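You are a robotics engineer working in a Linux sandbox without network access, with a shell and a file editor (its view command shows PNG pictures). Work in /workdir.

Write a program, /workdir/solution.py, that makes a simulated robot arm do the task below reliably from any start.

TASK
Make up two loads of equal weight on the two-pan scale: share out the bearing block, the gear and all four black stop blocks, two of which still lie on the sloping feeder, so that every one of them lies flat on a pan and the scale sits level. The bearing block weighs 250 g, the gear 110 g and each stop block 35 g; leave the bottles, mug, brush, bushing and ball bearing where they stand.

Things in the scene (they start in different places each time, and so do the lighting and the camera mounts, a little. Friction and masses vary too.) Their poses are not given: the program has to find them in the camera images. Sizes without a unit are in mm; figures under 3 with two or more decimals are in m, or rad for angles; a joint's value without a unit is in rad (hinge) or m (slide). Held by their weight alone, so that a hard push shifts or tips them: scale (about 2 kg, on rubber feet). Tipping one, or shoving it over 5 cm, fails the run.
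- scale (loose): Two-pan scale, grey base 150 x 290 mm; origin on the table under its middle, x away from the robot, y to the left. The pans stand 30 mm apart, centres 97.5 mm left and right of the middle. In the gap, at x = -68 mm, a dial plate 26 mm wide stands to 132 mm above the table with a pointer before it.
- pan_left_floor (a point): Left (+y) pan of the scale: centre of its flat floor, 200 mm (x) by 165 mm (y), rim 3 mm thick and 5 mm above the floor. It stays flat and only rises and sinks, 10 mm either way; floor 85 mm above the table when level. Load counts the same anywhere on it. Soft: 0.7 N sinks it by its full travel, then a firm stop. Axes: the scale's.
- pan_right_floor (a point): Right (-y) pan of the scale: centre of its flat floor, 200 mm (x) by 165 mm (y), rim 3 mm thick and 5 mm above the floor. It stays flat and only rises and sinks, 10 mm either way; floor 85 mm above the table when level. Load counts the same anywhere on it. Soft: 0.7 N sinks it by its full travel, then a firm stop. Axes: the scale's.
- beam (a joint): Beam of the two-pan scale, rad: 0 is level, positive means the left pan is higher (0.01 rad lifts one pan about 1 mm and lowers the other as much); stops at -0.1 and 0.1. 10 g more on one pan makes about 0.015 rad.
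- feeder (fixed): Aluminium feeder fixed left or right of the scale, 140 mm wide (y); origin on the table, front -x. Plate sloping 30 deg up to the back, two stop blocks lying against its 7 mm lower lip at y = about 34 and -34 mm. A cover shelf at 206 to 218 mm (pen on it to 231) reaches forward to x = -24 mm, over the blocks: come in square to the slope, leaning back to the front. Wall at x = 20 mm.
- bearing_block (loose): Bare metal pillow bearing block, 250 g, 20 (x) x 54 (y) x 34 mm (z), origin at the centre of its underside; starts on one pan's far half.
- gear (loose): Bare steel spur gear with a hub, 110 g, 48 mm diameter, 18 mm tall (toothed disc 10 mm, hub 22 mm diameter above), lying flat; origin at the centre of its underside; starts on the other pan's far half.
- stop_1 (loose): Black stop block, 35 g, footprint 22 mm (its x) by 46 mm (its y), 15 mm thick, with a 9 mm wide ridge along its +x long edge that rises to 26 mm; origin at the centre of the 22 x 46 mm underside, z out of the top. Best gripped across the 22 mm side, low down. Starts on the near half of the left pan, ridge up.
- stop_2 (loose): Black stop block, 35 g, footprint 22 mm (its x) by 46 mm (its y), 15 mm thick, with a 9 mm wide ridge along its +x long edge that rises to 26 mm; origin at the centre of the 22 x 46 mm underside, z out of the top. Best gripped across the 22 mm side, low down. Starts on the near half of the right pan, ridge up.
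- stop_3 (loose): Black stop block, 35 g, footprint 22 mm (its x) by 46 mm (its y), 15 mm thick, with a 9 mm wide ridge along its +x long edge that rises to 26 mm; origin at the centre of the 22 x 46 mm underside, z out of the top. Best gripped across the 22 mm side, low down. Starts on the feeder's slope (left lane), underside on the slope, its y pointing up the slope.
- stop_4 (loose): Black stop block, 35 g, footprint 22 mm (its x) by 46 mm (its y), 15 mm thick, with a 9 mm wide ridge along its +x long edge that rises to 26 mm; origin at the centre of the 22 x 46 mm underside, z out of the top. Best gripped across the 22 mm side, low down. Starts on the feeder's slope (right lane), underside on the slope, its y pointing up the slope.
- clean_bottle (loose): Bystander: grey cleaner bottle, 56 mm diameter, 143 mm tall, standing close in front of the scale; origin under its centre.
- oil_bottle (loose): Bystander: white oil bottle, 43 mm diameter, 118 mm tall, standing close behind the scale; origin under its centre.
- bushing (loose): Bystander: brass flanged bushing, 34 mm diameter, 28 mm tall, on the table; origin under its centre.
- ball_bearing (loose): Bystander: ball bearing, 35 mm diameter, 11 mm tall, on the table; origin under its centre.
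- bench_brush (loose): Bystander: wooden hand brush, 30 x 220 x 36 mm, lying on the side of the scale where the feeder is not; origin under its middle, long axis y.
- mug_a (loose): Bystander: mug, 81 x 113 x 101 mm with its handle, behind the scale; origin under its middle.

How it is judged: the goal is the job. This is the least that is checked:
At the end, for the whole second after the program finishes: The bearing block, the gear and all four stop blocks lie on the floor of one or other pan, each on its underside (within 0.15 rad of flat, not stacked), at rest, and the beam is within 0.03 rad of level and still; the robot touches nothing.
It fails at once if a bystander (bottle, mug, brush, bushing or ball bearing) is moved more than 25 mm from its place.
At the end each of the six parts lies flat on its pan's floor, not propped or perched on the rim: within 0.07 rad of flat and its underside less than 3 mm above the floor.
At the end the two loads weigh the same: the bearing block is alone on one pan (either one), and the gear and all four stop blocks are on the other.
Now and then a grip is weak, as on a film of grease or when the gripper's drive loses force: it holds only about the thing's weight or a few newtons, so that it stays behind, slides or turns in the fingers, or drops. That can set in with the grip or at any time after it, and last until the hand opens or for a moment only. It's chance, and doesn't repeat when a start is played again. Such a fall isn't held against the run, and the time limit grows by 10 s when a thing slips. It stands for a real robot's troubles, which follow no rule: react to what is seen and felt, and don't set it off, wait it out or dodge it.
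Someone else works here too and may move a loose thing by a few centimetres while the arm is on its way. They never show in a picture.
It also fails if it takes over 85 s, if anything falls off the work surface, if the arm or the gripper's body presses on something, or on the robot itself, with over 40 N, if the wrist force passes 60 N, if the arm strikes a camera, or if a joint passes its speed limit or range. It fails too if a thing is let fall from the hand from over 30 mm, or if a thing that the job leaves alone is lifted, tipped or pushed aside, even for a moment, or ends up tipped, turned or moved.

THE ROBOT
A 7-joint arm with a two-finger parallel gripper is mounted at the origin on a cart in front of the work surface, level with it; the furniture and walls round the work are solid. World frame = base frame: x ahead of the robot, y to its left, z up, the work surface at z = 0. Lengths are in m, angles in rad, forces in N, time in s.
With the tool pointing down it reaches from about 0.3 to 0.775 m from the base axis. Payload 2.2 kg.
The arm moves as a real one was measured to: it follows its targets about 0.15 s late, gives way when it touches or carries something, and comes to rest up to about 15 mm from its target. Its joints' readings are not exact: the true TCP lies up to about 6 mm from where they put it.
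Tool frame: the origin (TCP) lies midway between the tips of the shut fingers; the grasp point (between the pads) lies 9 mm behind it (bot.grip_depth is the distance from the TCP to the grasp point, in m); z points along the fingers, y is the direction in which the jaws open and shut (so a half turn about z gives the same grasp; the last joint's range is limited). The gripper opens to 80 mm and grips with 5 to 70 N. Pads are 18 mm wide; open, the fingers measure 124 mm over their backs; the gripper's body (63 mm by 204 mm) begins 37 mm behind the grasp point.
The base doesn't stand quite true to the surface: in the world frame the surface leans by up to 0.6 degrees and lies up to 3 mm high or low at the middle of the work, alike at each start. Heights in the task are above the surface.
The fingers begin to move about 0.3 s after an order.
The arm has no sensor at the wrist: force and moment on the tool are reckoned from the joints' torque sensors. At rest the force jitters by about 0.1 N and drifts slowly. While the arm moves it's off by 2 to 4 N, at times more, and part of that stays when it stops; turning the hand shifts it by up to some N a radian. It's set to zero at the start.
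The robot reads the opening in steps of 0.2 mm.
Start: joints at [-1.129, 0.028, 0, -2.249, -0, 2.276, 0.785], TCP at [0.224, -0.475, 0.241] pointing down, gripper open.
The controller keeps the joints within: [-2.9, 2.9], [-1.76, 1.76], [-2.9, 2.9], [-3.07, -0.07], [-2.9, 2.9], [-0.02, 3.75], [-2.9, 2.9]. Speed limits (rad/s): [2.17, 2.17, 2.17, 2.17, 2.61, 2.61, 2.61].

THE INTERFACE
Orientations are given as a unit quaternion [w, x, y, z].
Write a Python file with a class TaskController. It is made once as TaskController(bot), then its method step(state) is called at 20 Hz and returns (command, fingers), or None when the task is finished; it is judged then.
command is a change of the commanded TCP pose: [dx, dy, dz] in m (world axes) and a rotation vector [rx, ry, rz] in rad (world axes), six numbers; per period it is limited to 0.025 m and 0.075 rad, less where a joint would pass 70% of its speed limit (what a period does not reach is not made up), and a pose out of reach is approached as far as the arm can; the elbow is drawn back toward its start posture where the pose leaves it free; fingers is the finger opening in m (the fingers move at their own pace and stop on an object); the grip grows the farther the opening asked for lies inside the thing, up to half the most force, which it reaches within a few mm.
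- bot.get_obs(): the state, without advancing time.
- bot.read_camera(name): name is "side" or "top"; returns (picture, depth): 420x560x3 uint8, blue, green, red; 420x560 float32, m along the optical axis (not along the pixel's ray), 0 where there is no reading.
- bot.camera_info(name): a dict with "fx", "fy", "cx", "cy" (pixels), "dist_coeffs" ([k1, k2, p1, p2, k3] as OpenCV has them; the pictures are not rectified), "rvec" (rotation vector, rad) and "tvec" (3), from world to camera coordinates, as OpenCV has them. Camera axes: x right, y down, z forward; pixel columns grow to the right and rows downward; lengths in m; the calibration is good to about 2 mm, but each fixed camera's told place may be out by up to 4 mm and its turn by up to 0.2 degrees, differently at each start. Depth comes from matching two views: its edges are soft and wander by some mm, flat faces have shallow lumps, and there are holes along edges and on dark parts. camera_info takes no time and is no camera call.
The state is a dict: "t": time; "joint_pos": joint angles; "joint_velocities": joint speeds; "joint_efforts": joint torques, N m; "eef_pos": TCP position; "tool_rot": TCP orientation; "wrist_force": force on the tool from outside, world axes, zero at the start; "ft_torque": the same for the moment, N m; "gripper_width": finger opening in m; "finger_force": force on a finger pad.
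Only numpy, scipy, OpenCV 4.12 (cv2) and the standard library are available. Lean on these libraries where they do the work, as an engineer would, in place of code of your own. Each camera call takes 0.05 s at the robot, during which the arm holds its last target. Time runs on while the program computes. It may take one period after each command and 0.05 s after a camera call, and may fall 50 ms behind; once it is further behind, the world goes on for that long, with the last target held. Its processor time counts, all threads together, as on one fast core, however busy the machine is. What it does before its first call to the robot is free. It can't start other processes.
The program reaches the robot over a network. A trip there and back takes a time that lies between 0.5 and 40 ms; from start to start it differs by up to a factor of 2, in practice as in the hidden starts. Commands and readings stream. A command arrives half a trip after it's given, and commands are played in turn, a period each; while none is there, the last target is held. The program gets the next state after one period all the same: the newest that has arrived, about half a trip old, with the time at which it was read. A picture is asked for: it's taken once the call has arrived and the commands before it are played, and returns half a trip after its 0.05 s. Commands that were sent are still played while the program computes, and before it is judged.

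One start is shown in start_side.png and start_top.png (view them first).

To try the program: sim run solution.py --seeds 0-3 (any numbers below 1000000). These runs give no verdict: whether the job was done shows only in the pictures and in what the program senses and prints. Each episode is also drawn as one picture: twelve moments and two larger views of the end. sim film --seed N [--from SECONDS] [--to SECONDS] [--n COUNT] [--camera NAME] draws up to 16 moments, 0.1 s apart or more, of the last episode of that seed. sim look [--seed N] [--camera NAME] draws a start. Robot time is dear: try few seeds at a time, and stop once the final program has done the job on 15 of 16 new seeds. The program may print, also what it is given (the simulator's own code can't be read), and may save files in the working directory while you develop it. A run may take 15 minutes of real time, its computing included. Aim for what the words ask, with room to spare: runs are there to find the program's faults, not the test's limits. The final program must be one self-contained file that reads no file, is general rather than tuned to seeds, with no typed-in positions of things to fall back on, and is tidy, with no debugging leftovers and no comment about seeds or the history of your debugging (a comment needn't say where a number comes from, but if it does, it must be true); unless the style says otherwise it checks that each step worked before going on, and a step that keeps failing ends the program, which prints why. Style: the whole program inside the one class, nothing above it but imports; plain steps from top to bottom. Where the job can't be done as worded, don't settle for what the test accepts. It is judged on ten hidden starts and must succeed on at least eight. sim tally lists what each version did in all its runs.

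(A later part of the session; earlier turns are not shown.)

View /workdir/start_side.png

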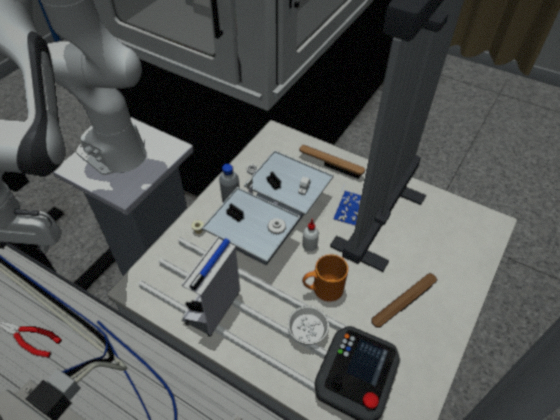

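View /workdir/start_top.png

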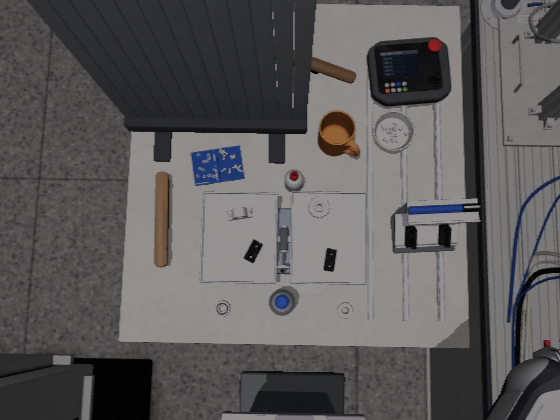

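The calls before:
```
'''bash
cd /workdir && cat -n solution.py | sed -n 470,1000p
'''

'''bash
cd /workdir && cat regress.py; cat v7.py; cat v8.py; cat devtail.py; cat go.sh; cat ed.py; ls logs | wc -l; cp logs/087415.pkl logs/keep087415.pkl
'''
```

```text
   470	
   471	        def crowding(option):
   472	            turn, unrolled, centre, axis, width, opening = option
   473	            fingers, steepness = self.finger_boxes(opening), -turn[:, 2] @ block.normal
   474	            touch = self.pose(centre)
   475	            touch[:3, :3] = turn
   476	            gap = ((self.from_frame(touch, self.corners(fingers[:2])) - block.foot) @ block.normal).min()
   477	            touch = self.backed_off(touch, -gap / steepness)
   478	            # In a rolled hand, shutting the fingers already lifts the lower tip.
   479	            to_surface = max(self.TIP_HEIGHT - abs(turn[:, 1] @ block.normal) * opening / 2, 0.0015) / steepness
   480	            grasp = self.backed_off(touch, to_surface)
   481	
   482	            # The pads turn the block square to themselves as they shut.
   483	            block_in_hand = np.eye(4)
   484	            block_in_hand[:3, :3] = unrolled.T @ block.pose[:3, :3]
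   485	            block_in_hand[:3, 3] = self.to_frame(grasp, middle) - block_in_hand[:3, :3] @ self.BLOCK_MIDDLE
   486	            cover = self.pad_cover(np.linalg.inv(block_in_hand), axis)
   487	            if cover < 0.35:
   488	                return np.inf, None
   489	            room = min(self.clearance(touch, self.HAND, rigid), self.clearance(touch, fingers, raised))
   490	            cost = 0.8 * self.crowding_cost(room) + 0.4 * self.crowding_cost(self.clearance(touch, self.HAND, solid))
   491	            cost += 8 * max(0.6 - cover, 0)
   492	            return cost, SimpleNamespace(
   493	                grasp=grasp, to_surface=to_surface, width=width, opening=opening, room=room,
   494	                block_in_hand=block_in_hand,
   495	                stand_off=0.09 if block.place == "feeder" else self.STAND_OFF,
   496	                stays_flat=block.rest == rest == "underside")
   497	
   498	        return self.cheapest(options, crowding)
   499	
   500	    def pad_cover(self, hand_in_block, axis):
   501	        """The share of a finger pad that faces the block, for jaws shutting along one of the block's axes."""
   502	        pad = np.array([[x, 0, z] for x in np.linspace(-0.008, 0.008, 5) for z in np.linspace(-0.017, -0.001, 5)])
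   503	        pad = np.delete(self.from_frame(hand_in_block, pad), axis, axis=1)[:, None]
   504	        faces = np.delete(self.BLOCK, axis, axis=2)
   505	        return ((pad > faces[:, 0]) & (pad < faces[:, 1])).all(axis=2).any(axis=1).mean()
   506	
   507	    def plan_release(self, scene, block, plan, rest, around):
   508	        """Adds to the plan the spot on the gear's pan at which to let go. Returns its cost."""
   509	        spots = self.free_spots(scene, plan, rest, around)
   510	        roomy = [spot for spot in spots if spot.room > 0.010]
   511	        places = np.array([spot.place for spot in roomy]).reshape(-1, 2)
   512	        needs = np.array([np.maximum(spot.size + 0.010, 0.037) for spot in roomy]).reshape(-1, 2)
   513	        to_come = [b for b in scene.blocks if b is not block and not self.is_in_place(scene, b)]
   514	        square_grip = self.pose([0, 0, self.TIP_HEIGHT], np.pi * np.sqrt([0.5, 0.5, 0]))
   515	        feeder_grips = [b.pose @ square_grip for b in to_come if b.place == "feeder"]
   516	        grip_yaw = np.arctan2(plan.grasp[0, 1], -plan.grasp[1, 1])
   517	        block_points = self.box_points(self.BLOCK, 0.016)
   518	
   519	        options = []
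   520	        for spot in spots:
   521	            # The block lands less surely before the arm's offset is measured, and after a turn of the hand.
   522	            turn = abs(spot.yaw - grip_yaw)
   523	            doubt = (0.002 if self.offset[:2].any() else 0.005) + 0.003 * abs(np.sin(turn))
   524	            cost = self.crowding_cost(spot.room - doubt) + 0.4 * abs(spot.yaw) + 0.8 * turn
   525	            if to_come and roomy:       # the share of the other roomy spots that this one would spoil
   526	                cost += 6 * (np.abs(places - spot.place) < needs + spot.size).all(axis=1).mean()
   527	            options.append((cost, spot))
   528	
   529	        def hindrance(spot):
   530	            placed = self.from_frame(spot.release @ plan.block_in_hand, block_points)
   531	            return 5 * any(self.clearance(grip, self.HAND, placed) < 0.008 for grip in feeder_grips), spot
   532	
   533	        cost, spot = self.cheapest(options, hindrance)
   534	        if spot is not None:
   535	            plan.release, plan.release_room = spot.release, spot.room
   536	        return cost
   537	
   538	    def free_spots(self, scene, plan, rest, around):
   539	        """All hand poses over the gear's pan in which the block, the fingers and the hand are clear."""
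   540	        fingers = self.finger_boxes(plan.width + self.RELEASE_PLAY)
   541	        hand = self.setting_down_pose(plan, rest, fingers)
   542	        pan = scene.scale @ self.pose([0, self.goal * self.PAN_Y, scene.floor[self.goal]])
   543	        headings = [(yaw, self.pose([0, 0, 0], (0, 0, yaw)) @ hand) for yaw in np.radians([0, -25, 25, -90, 90])]
   544	        headings = [(yaw, turned) for yaw, turned in headings if self.is_comfortable(turned[:3, :3], pan[:3, 3])]
   545	        raised = self.near(around.raised, pan[:3, 3], 0.14)
   546	        high = self.near(around.solid[around.solid[:, 2] > pan[2, 3] - 0.01], pan[:3, 3], 0.35)
   547	        spots = []
   548	        for x, y in itertools.product(np.linspace(-0.072, 0.072, 21), np.linspace(-0.054, 0.054, 16)):
   549	            on_pan = pan @ self.pose([x, y, 0])
   550	            close = self.near(raised, on_pan[:3, 3], 0.06)
   551	            for yaw, turned in headings:
   552	                release = on_pan @ turned
   553	                room = self.clearance(release @ plan.block_in_hand, self.BLOCK, close)
   554	                if room > 0.002:
   555	                    room = min(room, self.clearance(release, fingers, close) + 0.003)
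   556	                release[2, 3] -= self.PAN_DIP
   557	                if room > 0.002:
   558	                    room = min(room, self.clearance(release, self.HAND, high) + 0.002)
   559	                if room > 0.002:
   560	                    size = np.abs((turned @ plan.block_in_hand)[:2, :3]) @ [0.011, 0.023, 0.013]
   561	                    spots.append(SimpleNamespace(place=np.array([x, y]), yaw=yaw, size=size, room=room, release=release))
   562	        return spots
   563	
   564	    def setting_down_pose(self, plan, rest, fingers):
   565	        """The hand's pose, jaws along y, that sets the block down at the origin in the wanted way."""
   566	        lying = self.pose([0, 0, 0], self.RESTS[rest][0])
   567	        hand = lying @ np.linalg.inv(plan.block_in_hand)
   568	        excess = np.arccos(min(-hand[2, 2], 1)) - np.radians(42)
   569	        if excess > 0:      # let go slightly tilted: the block settles the rest of the way
   570	            axis = np.cross(hand[:3, 2], [0, 0, -1])
   571	            lying = self.pose([0, 0, 0], axis / np.linalg.norm(axis) * excess) @ lying
   572	            hand = lying @ np.linalg.inv(plan.block_in_hand)
   573	        lowest = min(self.from_frame(lying, self.corners(self.BLOCK))[:, 2].min(),
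   574	                     self.from_frame(hand, self.corners(fingers))[:, 2].min())
   575	        hand = self.pose([*-self.from_frame(lying, self.BLOCK_MIDDLE)[:2], -lowest]) @ hand
   576	        return self.pose([0, 0, 0], (0, 0, -np.arctan2(hand[0, 1], -hand[1, 1]))) @ hand
   577	
   578	    @staticmethod
   579	    def is_comfortable(turn, position):
   580	        """Whether the wrist stays bent in this pose. Leaning back until it is straight swings the elbow out."""
   581	        pointing = turn[:, 2]
   582	        wrist = position - 0.219 * pointing
   583	        distance = np.linalg.norm(wrist[:2])
   584	        lean = np.arctan2(pointing[:2] @ wrist[:2] / distance, -pointing[2])
   585	        out, up = distance - 0.088 * np.cos(lean), wrist[2] - 0.333 - 0.088 * np.sin(lean)
   586	        upper_arm, forearm, span = 0.327, 0.393, np.hypot(out, up)
   587	        fold = np.arccos(np.clip((forearm ** 2 + span ** 2 - upper_arm ** 2) / (2 * forearm * span), -1, 1))
   588	        forearm_pitch = np.arctan2(up, out) - fold - np.arctan2(0.0825, 0.384)
   589	        return forearm_pitch + np.pi / 2 - lean > 0.05 and pointing[2] < -0.65
   590	
   591	    def crowding_cost(self, room):
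   592	        return 8 * (max(self.wanted_room - room, 0) / 0.010) ** 2
   593	
   594	    @staticmethod
   595	    def cheapest(options, evaluate):
   596	        """Of (cost, option) pairs, the one that is cheapest once evaluate() has added its own cost."""
   597	        best = (np.inf, None)
   598	        for cost, option in sorted(options, key=lambda pair: pair[0]):
   599	            if cost >= best[0]:
   600	                break
   601	            extra, result = evaluate(option)
   602	            if cost + extra < best[0]:
   603	                best = (cost + extra, result)
   604	        return best
   605	
   606	    def obstacles(self, scene, blocks):
   607	        """Points on the things that stand up from a surface, and on those and the surfaces together."""
   608	        raised = np.vstack([scene.fixtures, *(self.block_points(b) for b in blocks)])
   609	        return SimpleNamespace(raised=raised, solid=np.vstack([raised, scene.surfaces]))
   610	
   611	    def block_points(self, block):
   612	        return self.from_frame(block.pose, self.box_points(self.BLOCK))
   613	
   614	    @staticmethod
   615	    def finger_boxes(opening):
   616	        """The two tapering fingers in three steps each, tips first."""
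   617	        half = opening / 2
   618	        return np.array([box for thickness, near, far in ((0.011, 0, 0.012), (0.016, 0.012, 0.026), (0.022, 0.026, 0.046))
   619	                         for box in ([[-0.010, half, -far], [0.010, half + thickness, -near]],
   620	                                     [[-0.010, -half - thickness, -far], [0.010, -half, -near]])])
   621	
   622	    def clearance(self, pose, boxes, points):
   623	        """Least distance from the points to the boxes, negative for a point inside."""
   624	        local = np.ascontiguousarray(self.to_frame(pose, points).T)
   625	        gaps = np.abs(local - boxes.mean(axis=1)[..., None]) - (boxes[:, 1] - boxes[:, 0])[..., None] / 2
   626	        deepest = gaps.max(axis=1).min(initial=1.0)
   627	        if deepest < 0:
   628	            return deepest
   629	        return np.sqrt((np.maximum(gaps, 0) ** 2).sum(axis=1).min(initial=1.0))
   630	
   631	    # ------------------------------------------------------------------ seeing
   632	
   633	    def camera_model(self, name):
   634	        """The camera's position and, for each pixel, the ray that depth is a multiple of."""
   635	        info = self.bot.camera_info(name)
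   636	        matrix = np.array([[info["fx"], 0, info["cx"]], [0, info["fy"], info["cy"]], [0, 0, 1]])
   637	        pixels = np.dstack(np.meshgrid(np.arange(560.0), np.arange(420.0)))
   638	        flat = cv2.undistortPoints(pixels.reshape(-1, 1, 2), matrix, np.asarray(info["dist_coeffs"]))
   639	        turn = Rotation.from_rotvec(info["rvec"]).as_matrix()
   640	        rays = np.dstack([flat.reshape(420, 560, 2), np.ones((420, 560))]) @ turn
   641	        return SimpleNamespace(origin=-turn.T @ info["tvec"], rays=rays.astype(np.float32))
   642	
   643	    def photograph(self, name, count):
   644	        """Brightness and 3D point of each pixel (NaN without depth), averaged over several pictures."""
   645	        pictures, depths = zip(*(self.bot.read_camera(name) for _ in range(count)))
   646	        readings = np.count_nonzero(depths, axis=0)
   647	        depth = np.sum(depths, axis=0) / np.where(readings > 0, readings, np.nan).astype(np.float32)
   648	        camera = self.cameras[name]
   649	        brightness = np.mean([np.maximum.reduce(cv2.split(p)) for p in pictures], axis=0, dtype=np.float32)
   650	        return SimpleNamespace(brightness=brightness,
   651	                               points=camera.origin.astype(np.float32) + camera.rays * depth[..., None])
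   652	
   653	    def level_table(self):
   654	        """Fits the table's plane and makes the cameras report heights above it."""
   655	        points = self.photograph("top", 1).points[::3, ::3].reshape(-1, 3)
   656	        points = points[(np.abs(points[:, 0] - 0.58) < 0.22) & (np.abs(points[:, 1]) < 0.36)]
   657	        terms = np.column_stack([points[:, :2], np.ones(len(points))])
   658	        for band in (0.015, 0.008, 0.004, 0.003):
   659	            on_table = np.abs(points[:, 2] - terms @ self.table) < band
   660	            self.table = np.linalg.lstsq(terms[on_table], points[on_table, 2], rcond=None)[0]
   661	        for camera in self.cameras.values():
   662	            camera.origin[2] -= self.table @ (*camera.origin[:2], 1)
   663	            camera.rays[..., 2] -= camera.rays[..., :2] @ self.table[:2]
   664	
   665	    def top_view(self):
   666	        """The view from above; what the arm hides is filled in from the view before."""
   667	        view = self.photograph("top", 4)
   668	        view.hidden = cv2.dilate(np.uint8(view.points[..., 2] > 0.25), np.ones((11, 11))) > 0
   669	        view.hidden &= ~(view.points[..., 0] > self.LOOK_X + 0.12)
   670	        if self.last_view is not None:
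   671	            view.points[view.hidden] = self.last_view.points[view.hidden]
   672	        else:
   673	            view.points[view.hidden] = np.nan
   674	        self.last_view = view
   675	        return view
   676	
   677	    def look(self):
   678	        view = self.top_view()
   679	        side = self.photograph("side", 1)
   680	        scene = self.find_scale(view)
   681	        scene.views = {"top": view, "side": side}
   682	        self.find_feeder(view, scene)
   683	        self.map_surfaces(view, scene)
   684	        self.find_blocks(view, scene)
   685	        self.map_obstacles(view, scene)
   686	        return scene
   687	
   688	    def on_plane(self, mask, height):
   689	        """Where the top camera's rays through the masked pixels meet a level plane."""
   690	        camera = self.cameras["top"]
   691	        rays = camera.rays[mask]
   692	        return (camera.origin + rays * ((height - camera.origin[2]) / rays[:, 2:]))[:, :2]
   693	
   694	    def find_scale(self, view):
   695	        """The pans are the two large flat things at about the height of a pan."""
   696	        x, y, z = np.moveaxis(view.points, -1, 0)
   697	        mask = np.uint8((z > 0.06) & (z < 0.15) & (x > 0.3) & (np.abs(y) < 0.3))
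   698	        mask[np.isnan(z) & (cv2.morphologyEx(mask, cv2.MORPH_CLOSE, np.ones((13, 13))) > 0)] = 1
   699	        mask = cv2.morphologyEx(mask, cv2.MORPH_OPEN, cv2.getStructuringElement(cv2.MORPH_ELLIPSE, (37, 37)))
   700	        count, labels, stats, _ = cv2.connectedComponentsWithStats(mask)
< truncated lines 232-263 >
...(self, view, scene):
   733	        """For each pixel, the surface under it and its height above that surface."""
   734	        x, y, z = np.moveaxis(view.points, -1, 0)
   735	        scene.area = (x > 0.3) & (x < scene.scale[0, 3] + 0.25) & (np.abs(y) < 0.46) & (z > -0.02) & (z < 0.45)
   736	        points = view.points[scene.area]
   737	        on_scale, on_feeder = self.to_frame(scene.scale, points), self.to_frame(scene.feeder, points)
   738	        scene.supports = [("table", np.eye(4)), ("feeder", scene.slope)]
   739	        support = np.zeros(len(points), int)
   740	        support[(np.abs(on_feeder[:, 0] + 0.022) < 0.058) & (np.abs(on_feeder[:, 1]) < 0.08)] = 1
   741	        for side, floor in scene.floor.items():
   742	            inside = (np.abs(on_scale[:, 0]) < 0.110) & (np.abs(side * on_scale[:, 1] - 0.095) < 0.095)
   743	            support[inside] = len(scene.supports)
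   744	            at_its_stop = floor < scene.floor[-side] - 0.017
   745	            scene.supports.append(("firm pan" if at_its_stop else "soft pan", self.pose([0, 0, floor])))
   746	        planes = np.array([np.linalg.inv(frame)[2] for _, frame in scene.supports])[support]
   747	        scene.support, scene.rise = np.full(z.shape, -1), np.full(z.shape, np.nan)
   748	        scene.support[scene.area] = support
   749	        scene.rise[scene.area] = (planes[:, :3] * points).sum(axis=1) + planes[:, 3]
   750	
   751	    def find_blocks(self, view, scene):
   752	        """Stop blocks are dark patches that stand on a surface and fit the block's shape."""
   753	        scene.pan_brightness = np.percentile(view.brightness[scene.support >= 2], 70)
   754	        ground = cv2.morphologyEx(view.brightness, cv2.MORPH_CLOSE, np.ones((29, 29)))
   755	        standing = (view.brightness < np.minimum(0.75 * ground, 0.6 * scene.pan_brightness)) & ~view.hidden
   756	        raised = (scene.rise > 0.004) & (scene.rise < 0.055)
   757	        raised &= (view.points[..., 0] < scene.scale[0, 3] + 0.14) & (np.abs(view.points[..., 1]) < 0.40)
   758	        no_depth = np.isnan(view.points[..., 2])
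   759	        standing &= raised | (no_depth & (cv2.dilate(np.uint8(raised), np.ones((7, 7))) > 0))
   760	
   761	        # Glare and shade differ from place to place, so each patch is cut down to its own darkest part.
   762	        mask = np.zeros(standing.shape, bool)
   763	        for patch in self.patches(standing):
   764	            black = np.percentile(view.brightness[patch], 30)
   765	            surround = (cv2.dilate(np.uint8(patch), np.ones((9, 9))) > 0) & ~patch
   766	            if black < min(0.45 * scene.pan_brightness, 0.7 * np.median(view.brightness[surround])):
   767	                mask |= patch & (view.brightness < black + 0.25 * (scene.pan_brightness - black))
   768	        patches = []
   769	        for pixels in map(np.argwhere, self.patches(mask)):
   770	            if len(pixels) <= 370:
   771	                patches.append(pixels)
   772	            elif len(pixels) < 700:         # two blocks that touch
   773	                halves = kmeans2(pixels.astype(float), 2, minit="++", seed=0)[1]
   774	                patches += [pixels[halves == 0], pixels[halves == 1]]
   775	        blocks = [self.fit_block(view, scene, pixels, mask) for pixels in patches]
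   776	        blocks = [b for b in blocks if b.misfit < (0.4 if b.place == "table" else 0.9)]     # the table has look-alikes
   777	        scene.blocks = sorted(blocks, key=lambda b: b.misfit)[:4]
   778	
   779	    @staticmethod
   780	    def patches(mask):
   781	        """The mask's solid, connected parts that are large enough to be a block."""
   782	        mask = cv2.morphologyEx(np.uint8(mask), cv2.MORPH_CLOSE, np.ones((3, 3)))
   783	        mask = cv2.morphologyEx(np.uint8(ndimage.binary_fill_holes(mask)), cv2.MORPH_OPEN, np.ones((5, 5)))
   784	        count, labels, stats, _ = cv2.connectedComponentsWithStats(mask)
   785	        return [labels == label for label in range(1, count) if stats[label, cv2.CC_STAT_AREA] > 60]
   786	
   787	    def fit_block(self, view, scene, pixels, all_patches):
   788	        """Finds the resting pose whose rendered outline and heights best match a dark patch."""
   789	        camera = self.cameras["top"]
   790	        rows, columns = pixels.T
   791	        window = np.s_[max(rows.min() - 5, 0):rows.max() + 6, max(columns.min() - 5, 0):columns.max() + 6]
   792	        patch = np.zeros(all_patches.shape, np.uint8)
   793	        patch[rows, columns] = 1
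   794	        others = all_patches & (cv2.dilate(patch, np.ones((3, 3))) == 0)
   795	        place, support = scene.supports[np.bincount(np.maximum(scene.support[rows, columns], 0)).argmax()]
   796	
   797	        brightness, rise = view.brightness[window], self.to_frame(support, view.points[window])[..., 2]
   798	        inside = patch[window] > 0
   799	        covered = cv2.dilate(np.uint8(rise > 0.06), np.ones((3, 3))) > 0
   800	        usable = ~covered & ~view.hidden[window] & (inside | ~others[window])
   801	        surround = usable & (cv2.dilate(patch[window], np.ones((5, 5))) == 0)
   802	        black = np.median(brightness[inside])
   803	        contrast = np.clip(np.percentile(brightness[surround], 12) - black, 12, 0.75 * (scene.pan_brightness - black))
   804	        darkness = np.clip(1.5 - 2 * (brightness - black) / contrast, 0, 1)
   805	
   806	        # The depth picture wanders against the colour one, so heights are compared at several shifts.
   807	        measured = inside & ~covered
   808	        filled = np.where(np.isfinite(rise) & ~covered, rise, np.nan)
   809	        shifted = np.array([np.roll(filled, shift, (0, 1))[measured] for shift in itertools.product(range(-2, 3), repeat=2)])
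   810	        weights = np.isfinite(shifted) / np.isfinite(shifted).sum(axis=1, keepdims=True).clip(1)
   811	        shifted = np.nan_to_num(shifted)
   812	        origin, rays = self.to_frame(support, camera.origin), camera.rays[window] @ support[:3, :3]
   813	        centre = np.nanmean(self.to_frame(support, view.points[rows, columns]), axis=0)[:2]
   814	
   815	        def poses_of(rest, values):
   816	            """Poses on the support from rows of (x, y, lift, yaw)."""
   817	            lying = self.pose([0, 0, 0], self.RESTS[rest][0])
   818	            corners = self.from_frame(lying, self.corners(self.BLOCK))
   819	            lying[:3, 3] = [*-(corners.min(axis=0) + corners.max(axis=0))[:2] / 2, -corners[:, 2].min()]
   820	            poses = np.tile(np.eye(4), (len(values), 1, 1))
   821	            poses[:, :3, :3] = Rotation.from_rotvec(np.outer(values[:, 3], [0, 0, 1])).as_matrix()
   822	            poses[:, :3, 3] = values[:, :3]
   823	            return poses @ lying
   824	
   825	        def misfits(rest, values):
   826	            heights = self.render(poses_of(rest, values), origin, rays)
   827	            outline = (((heights > 0) - darkness)[:, usable] ** 2).sum(axis=1) / len(pixels)
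   828	            blurred = ndimage.gaussian_filter(heights, (0, 1.7, 1.7), truncate=2.5)
   829	            relief = ((blurred[:, None, measured] - shifted) ** 2 * weights).sum(axis=2).min(axis=1)
   830	            doubt = 0 if rest == "underside" else 0.15 if place == "feeder" else 0.03
   831	            return outline + 0.1 * relief / 0.003 ** 2 + doubt
   832	
   833	        def refine(rest, values, spread, rounds):
   834	            for _ in range(rounds):
   835	                trials = np.vstack([values, values + spread * self.random.normal(size=(23, 4))])
   836	                trials[:, 2] = np.maximum(trials[:, 2], -0.002)
   837	                scores = misfits(rest, trials)
   838	                values, spread = trials[scores.argmin()], spread * 0.7
   839	            return scores.min(), rest, values
   840	
   841	        heading = np.linalg.eigh(np.cov((rays[inside][:, :2] / rays[inside][:, 2:]).T))[1][:, 0]
   842	        yaws = np.arctan2(heading[1], heading[0]) + np.arange(8) * np.pi / 4
   843	        starts = np.column_stack([np.tile([*centre, 0], (8, 1)), yaws])
   844	        guesses = []
   845	        for rest in self.RESTS:
   846	            scores = misfits(rest, starts)
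   847	            guesses += [(scores[i], rest, starts[i]) for i in np.argsort(scores)[:2]]
   848	        spread = np.array([0.0018, 0.0018, 0.001, 0.09])
   849	        fits = [refine(rest, values, spread, 2) for _, rest, values in sorted(guesses, key=lambda g: g[0])[:5]]
   850	        fits = [refine(rest, values, spread / 2, 3) for _, rest, values in sorted(fits, key=lambda f: f[0])[:3]]
   851	        misfit, rest, values = min(fits, key=lambda f: f[0])
   852	        if values[2] < 0.003:      # no more than the depth's noise
   853	            values[2] = 0
   854	        return SimpleNamespace(pose=support @ poses_of(rest, values[None])[0], rest=rest, place=place, misfit=misfit,
   855	                               normal=support[:3, 2], foot=self.from_frame(support, values[:3] * [1, 1, 0]),
   856	                               pixels=pixels)
   857	
   858	    def render(self, poses, origin, rays):
   859	        """For each pose of the block, the height at which each ray meets it; 0 for a miss."""
   860	        turns = poses[:, :3, :3].transpose(0, 2, 1).astype(np.float32)
   861	        starts = turns @ (origin - poses[:, :3, 3]).astype(np.float32)[..., None]
   862	        inverse = 1 / (turns @ rays.reshape(-1, 3).T.astype(np.float32) + 1e-9)
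   863	        nearest = np.full((len(poses), inverse.shape[2]), np.inf, np.float32)
   864	        for low, high in self.BLOCK.astype(np.float32):
   865	            a, b = (low[:, None] - starts) * inverse, (high[:, None] - starts) * inverse
   866	            enter, leave = np.minimum(a, b).max(axis=1), np.maximum(a, b).min(axis=1)
   867	            nearest = np.where(enter < leave, np.minimum(nearest, enter), nearest)
   868	        heights = np.where(np.isfinite(nearest), origin[2] + nearest * rays[..., 2].ravel(), 0)
   869	        return heights.reshape(len(poses), *rays.shape[:2]).astype(np.float32)
   870	
   871	    def map_obstacles(self, view, scene):
   872	        """Obstacle points from the depth picture, with the thin parts that it blurs added from their sizes."""
   873	        blocks = np.zeros(scene.area.shape, np.uint8)
   874	        for block in scene.blocks:
   875	            blocks[tuple(block.pixels.T)] = 1
   876	        seen = scene.area & (cv2.dilate(blocks, np.ones((9, 9))) == 0)
   877	        raised = seen & (scene.rise > 0.005) & (scene.support != 1)
   878	        raised = cv2.morphologyEx(np.uint8(raised), cv2.MORPH_OPEN, np.ones((3, 3))) > 0
   879	        raised[1::2] = raised[:, 1::2] = False
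   880	        things = view.points[raised]
   881	        on_feeder = self.to_frame(scene.feeder, things)
   882	        things = things[(np.abs(on_feeder[:, 0] - 0.005) > 0.075) | (np.abs(on_feeder[:, 1]) > 0.095)]
   883	        on_scale = self.to_frame(scene.scale, things)
   884	        tall = things[(things[:, 2] > 0.105) & (np.abs(on_scale[:, 0]) > 0.11)]
   885	        berth = [tall + shift for shift in 0.007 * np.array([[1, 0, 1], [-1, 0, 1], [0, 1, 1], [0, -1, 1]])]
   886	        parts = [things, *berth, self.from_frame(scene.scale, self.box_points(self.DIAL[None])),
   887	                 self.from_frame(scene.feeder, self.box_points(self.FEEDER, 0.012))]
   888	        for side, floor in scene.floor.items():
   889	            rim = self.box_points(np.array([[[*-self.PAN_HALF, 0.005], [*self.PAN_HALF, 0.005]]]))
   890	            rim = rim[(np.abs(rim[:, :2]) > self.PAN_HALF - 0.001).any(axis=1)]
   891	            parts.append(self.from_frame(scene.scale, rim + [0, side * self.PAN_Y, floor]))
   892	        scene.fixtures = np.vstack(parts)
   893	        scene.surfaces = view.points[::7, ::7][(scene.rise <= 0.005)[::7, ::7]]
   894	
   895	    def has_moved(self, scene, block):
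   896	        """Whether either camera now sees bright ground where it saw the block."""
   897	        middle = self.from_frame(block.pose, self.BLOCK_MIDDLE)
   898	        if np.linalg.norm(middle - self.last_alarm) < 0.004:     # a fresh look has found it there after all
   899	            return False
   900	        for name, before in scene.views.items():
   901	            now = self.photograph(name, 1)
   902	            was_block = np.linalg.norm(before.points - middle, axis=-1) < 0.03
   903	            if not was_block.any():
   904	                continue
   905	            black = np.percentile(before.brightness[was_block], 10)
   906	            was_block &= before.brightness < min(black + 0.15 * scene.pan_brightness, 0.5 * scene.pan_brightness)
   907	            covered = cv2.dilate(np.uint8(now.points[..., 2] > before.points[..., 2] + 0.015), np.ones((5, 5))) > 0
   908	            visible = was_block & ~covered
   909	            brighter = (now.brightness - before.brightness)[visible] > 0.22 * scene.pan_brightness
   910	            if brighter.sum() > max(8, 0.2 * visible.sum()):
   911	                self.last_alarm = middle
   912	                return True
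   913	        return False
   914	
   915	    # ------------------------------------------------------------------ geometry
   916	
   917	    @staticmethod
   918	    def pose(position, rotation_vector=None):
   919	        pose = np.eye(4)
   920	        pose[:3, 3] = position
   921	        if rotation_vector is not None:
   922	            pose[:3, :3] = Rotation.from_rotvec(rotation_vector).as_matrix()
   923	        return pose
   924	
   925	    def backed_off(self, hand, distance):
   926	        return hand @ self.pose([0, 0, -distance])
   927	
   928	    @staticmethod
   929	    def difference(start, goal):
   930	        turn = Rotation.from_matrix(goal[:3, :3] @ start[:3, :3].T)
   931	        return np.concatenate([goal[:3, 3] - start[:3, 3], turn.as_rotvec()])
   932	
   933	    @staticmethod
   934	    def to_frame(frame, points):
   935	        return (points - frame[:3, 3]) @ frame[:3, :3]
   936	
   937	    @staticmethod
   938	    def from_frame(frame, points):
   939	        return points @ frame[:3, :3].T + frame[:3, 3]
   940	
   941	    @staticmethod
   942	    def near(points, centre, radius):
   943	        return points[(points[:, 0] - centre[0]) ** 2 + (points[:, 1] - centre[1]) ** 2 < radius ** 2]
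   944	
   945	    @staticmethod
   946	    def corners(boxes):
   947	        return np.array([corner for box in boxes for corner in itertools.product(*box.T)])
   948	
   949	    @staticmethod
   950	    def box_points(boxes, spacing=0.008):
   951	        grids = [np.meshgrid(*(np.linspace(a, b, int(np.ceil((b - a) / spacing)) + 1) for a, b in box.T))
   952	                 for box in boxes]
   953	        return np.vstack([np.reshape(grid, (3, -1)).T for grid in grids])
```

```text
from off import *
import glob
for f in sorted(glob.glob('data/*.pkl')+glob.glob('logs/*.pkl')):
    d=pickle.load(open(f,'rb'));c=None;o=[]
    for k,(st,sh) in enumerate(d.get('looks',[(0,None)])):
        if sh: dd=dict(d,top=[x for n,x in sh if n=='top'],side=[x for n,x in sh if n=='side'])
        else: dd=d
        if c is None:c=T(Bot(dd));c.level_table()
        c.bot.d=dd;s=c.look()
        o.append('[%d %s|%s]'%(len(s.blocks),' '.join('%.2f%s'%(b.misfit,'' if b.rest=='underside' else b.rest) for b in s.blocks),' '.join('%.1f'%b.misfit for b in s.blocks if not any(b is x for x in s.blocks))))
    print(f[-10:-4],*o)
from off import *
import glob
r=[]
for f in sorted(glob.glob('data/*.pkl')+glob.glob('logs/*.pkl')):
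    d=pickle.load(open(f,'rb'));c=None
    for k,(st,sh) in enumerate(d.get('looks',[(0,None)])):
        dd=dict(d,top=[x for n,x in sh if n=='top'],side=[x for n,x in sh if n=='side']) if sh else d
        if c is None:c=T(Bot(dd));c.level_table()
        c.bot.d=dd;s=c.look()
        for b in s.blocks:
            if b.misfit>float(sys.argv[1]) or b.rest!='underside':
                im=dd['top'][0][0].copy();y,x=b.pixels.mean(0).astype(int);w=np.s_[y-25:y+25,x-25:x+25]
                m=np.zeros(im.shape[:2],np.uint8);m[tuple(b.pixels.T)]=1
                z=lambda a:cv2.resize(a[w],None,fx=5,fy=5,interpolation=0)
                I=cv2.convertScaleAbs(z(im),alpha=1.6);cv2.drawContours(I,cv2.findContours(z(m),0,1)[0],-1,(0,0,255))
                H=c.render(b.pose[None],c.cameras['top'].origin,c.cameras['top'].rays)[0]
                cv2.drawContours(I,cv2.findContours(z(np.uint8(H>0)),0,1)[0],-1,(0,255,0))
                cv2.putText(I,'%s/%d %s %.2f'%(f[-10:-4],k,b.rest,b.misfit),(2,14),0,.5,(0,255,255));r.append(I)
while len(r)%7:r.append(r[0]*0)
cv2.imwrite('pics/a.png',np.vstack([np.hstack(r[i:i+7]) for i in range(0,len(r),7)]))
from off import *
d=pickle.load(open('logs/%s.pkl'%sys.argv[1],'rb'));c=None;cols=[]
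for st,sh in d['looks']:
    dd=dict(d,top=[x for n,x in sh if n=='top'],side=[x for n,x in sh if n=='side'])
    if c is None:c=T(Bot(dd));c.level_table()
    c.bot.d=dd;s=c.look();v=s.views
    g=int(sys.argv[2]);p=c.from_frame(s.scale,np.array([0,g*.0975,.09]));col=[]
    for k,im in(('top',dd['top'][0][0]),('top',cv2.applyColorMap(np.clip(np.nan_to_num(s.rise)/.035*255+30,0,255).astype(np.uint8),cv2.COLORMAP_TURBO)),('side',dd['side'][0][0])):
        cam=c.cameras[k];u=cam.rays/np.linalg.norm(cam.rays,axis=2,keepdims=True);y,x=np.unravel_index((u@(p-cam.origin)).argmax(),u.shape[:2])
        col.append(cv2.resize(im[y-45:y+45,x-45:x+45],None,fx=3.5,fy=3.5,interpolation=2))
    cols.append(np.vstack(col))
cv2.imwrite('pics/a.png',np.hstack(cols[-6:]))

_Base=TaskController
import pickle
class _Bot:
    def __init__(s,b): s.b=b;s.shots=[]
    def camera_info(s,n): return s.b.camera_info(n)
    def read_camera(s,n):
        r=s.b.read_camera(n);s.shots.append((n,(r[0],r[1].astype(np.float32))));return r
class TaskController(_Base):
    def __init__(s,bot):
        s.log=[];s.looks=[];s.msgs=[];s.lastplan=None;s.rel=None;s.touching=False;s.quiet=0;s.dev=0;s.phase=''
        super().__init__(_Bot(bot))
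        s.tag='%06d'%(abs(bot.camera_info('top')['tvec'][0])*1e7%1e6)
        print('tag',s.tag)
    def step(s,st):
        try: r=super().step(st)
        except Exception:
            s.dump();raise
        s.log.append((st,s.target.copy(),s.hand_pose(),s.fingers))
        if len(s.log)>1:
            a=s.log[-2][0]
            if s.fingers==0 and a['finger_force']>15 and st['finger_force']<15: s.say('   ! force fell %.1f w %.1f z %.0f'%(st['finger_force'],st['gripper_width']*1e3,s.hand_pose()[2,3]*1e3))
        F=np.linalg.norm(st['wrist_force']-s.log[max(len(s.log)-10,0)][0]['wrist_force'])
        if (s.fingers>0 and s.log[max(len(s.log)-12,0)][3]>0 and st['finger_force']>1 or F>9.5) and not s.touching and st['t']>s.quiet: s.quiet=st['t']+1;s.say('   ! CONTACT F %.1f ff %.1f at %s'%(F,st['finger_force'],np.round(s.hand_pose()[:3,3]*1e3)))
        if len(s.log)>9 and s.phase=='travel':
            dev=min(np.linalg.norm(l[1][:3,3]-s.log[-1][2][:3,3]) for l in s.log[-14:]);s.dev=max(s.dev,dev)
        if r is None: print('max travel dev %.0f q3 %.2f'%(s.dev*1e3,max(abs(l[0]['joint_pos'][2]) for l in s.log)))
        if r is None or st['t']>84 and len(s.log)%20==0: s.dump()
        return r
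    def dump(s):
        pickle.dump(dict(log=s.log,looks=s.looks[-9:],top_info=s.bot.camera_info('top'),side_info=s.bot.camera_info('side')),open('/workdir/logs/%s.pkl'%s.tag,'wb'))
    def look(s):
        s.bot.shots=[]
        try: sc=super().look()
        finally: s.looks.append((s.state,[(n,(cv2.imencode('.png',a)[1],cv2.imencode('.png',(b*1e4).clip(0,65535).astype(np.uint16))[1])) for n,(a,b) in s.bot.shots[2:]]) if False else (s.state,s.bot.shots[2:]));s.bot.shots=[]
        t='   floors %.1f %.1f scale %.1f %.1f |'%(sc.floor[1]*1e3,sc.floor[-1]*1e3,*sc.scale[:2,3]*1e3)
        for b in sc.blocks:
            p=s.to_frame(sc.scale,b.pose[:3,3])*1e3
            t+=' %s/%s(%.0f,%.0f,%.0f) %.2f;'%(b.place[:4],b.rest[:5],*p,b.misfit)
        if s.rel is not None:
            e=min((b.pose[:3,3]-s.rel[:3,3] for b in sc.blocks),key=np.linalg.norm);t+=' ERR %s'%np.round(e*1e3,1);s.rel=None
        s.say(t);return sc
    def plan_transfer(s,sc,b):
        p=super().plan_transfer(sc,b)
        eul=lambda P:np.round(Rotation.from_matrix(P[:3,:3]@np.diag([1,-1,-1])).as_euler('ZYX',degrees=True))
        s.say('   plan w%.0f %s room %.0f -> %s %s room %.0f'%(p.width*1e3,eul(p.grasp),p.room*1e3,np.round(s.to_frame(sc.scale,p.release[:3,3])*1e3),eul(p.release),p.release_room*1e3))
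        return p
    def place(s,sc,b,p):
        s.rel=p.release@p.block_in_hand
        s.say('   lifted w %.1f f %.1f'%(s.state['gripper_width']*1e3,s.state['finger_force']))
        return (yield from super().place(sc,b,p))
    def creep(s,d):
        s.touching=True
        r=yield from super().creep(d)
        s.touching=False;s.quiet=s.state['t']+1.2
        return r
    def travel(s,*a,**k):
        s.phase='travel'
        yield from super().travel(*a,**k)
        s.phase=''
    def adjust_offset(s,c):
        super().adjust_offset(c);s.say('   offset %s'%np.round(s.offset*1e3,1))
cat solution.py devtail.py $2 > dev.py; sim run dev.py --seeds $1 | grep -v -e fetching -e ' top [0-9]* [0-9]* 0$' -e ' side [0-9]* [0-9]* 0$' -e printed: -e drawn
s=open('solution.py').read()
def rep(a,b):
    global s
    assert s.count(a)==1,(a,s.count(a)); s=s.replace(a,b)
def between(a,b,new):
    global s
    i=s.index(a);j=s.index(b,i);s=s[:i]+new+s[j:]
def save(): open('solution.py','w').write(s)
28
```

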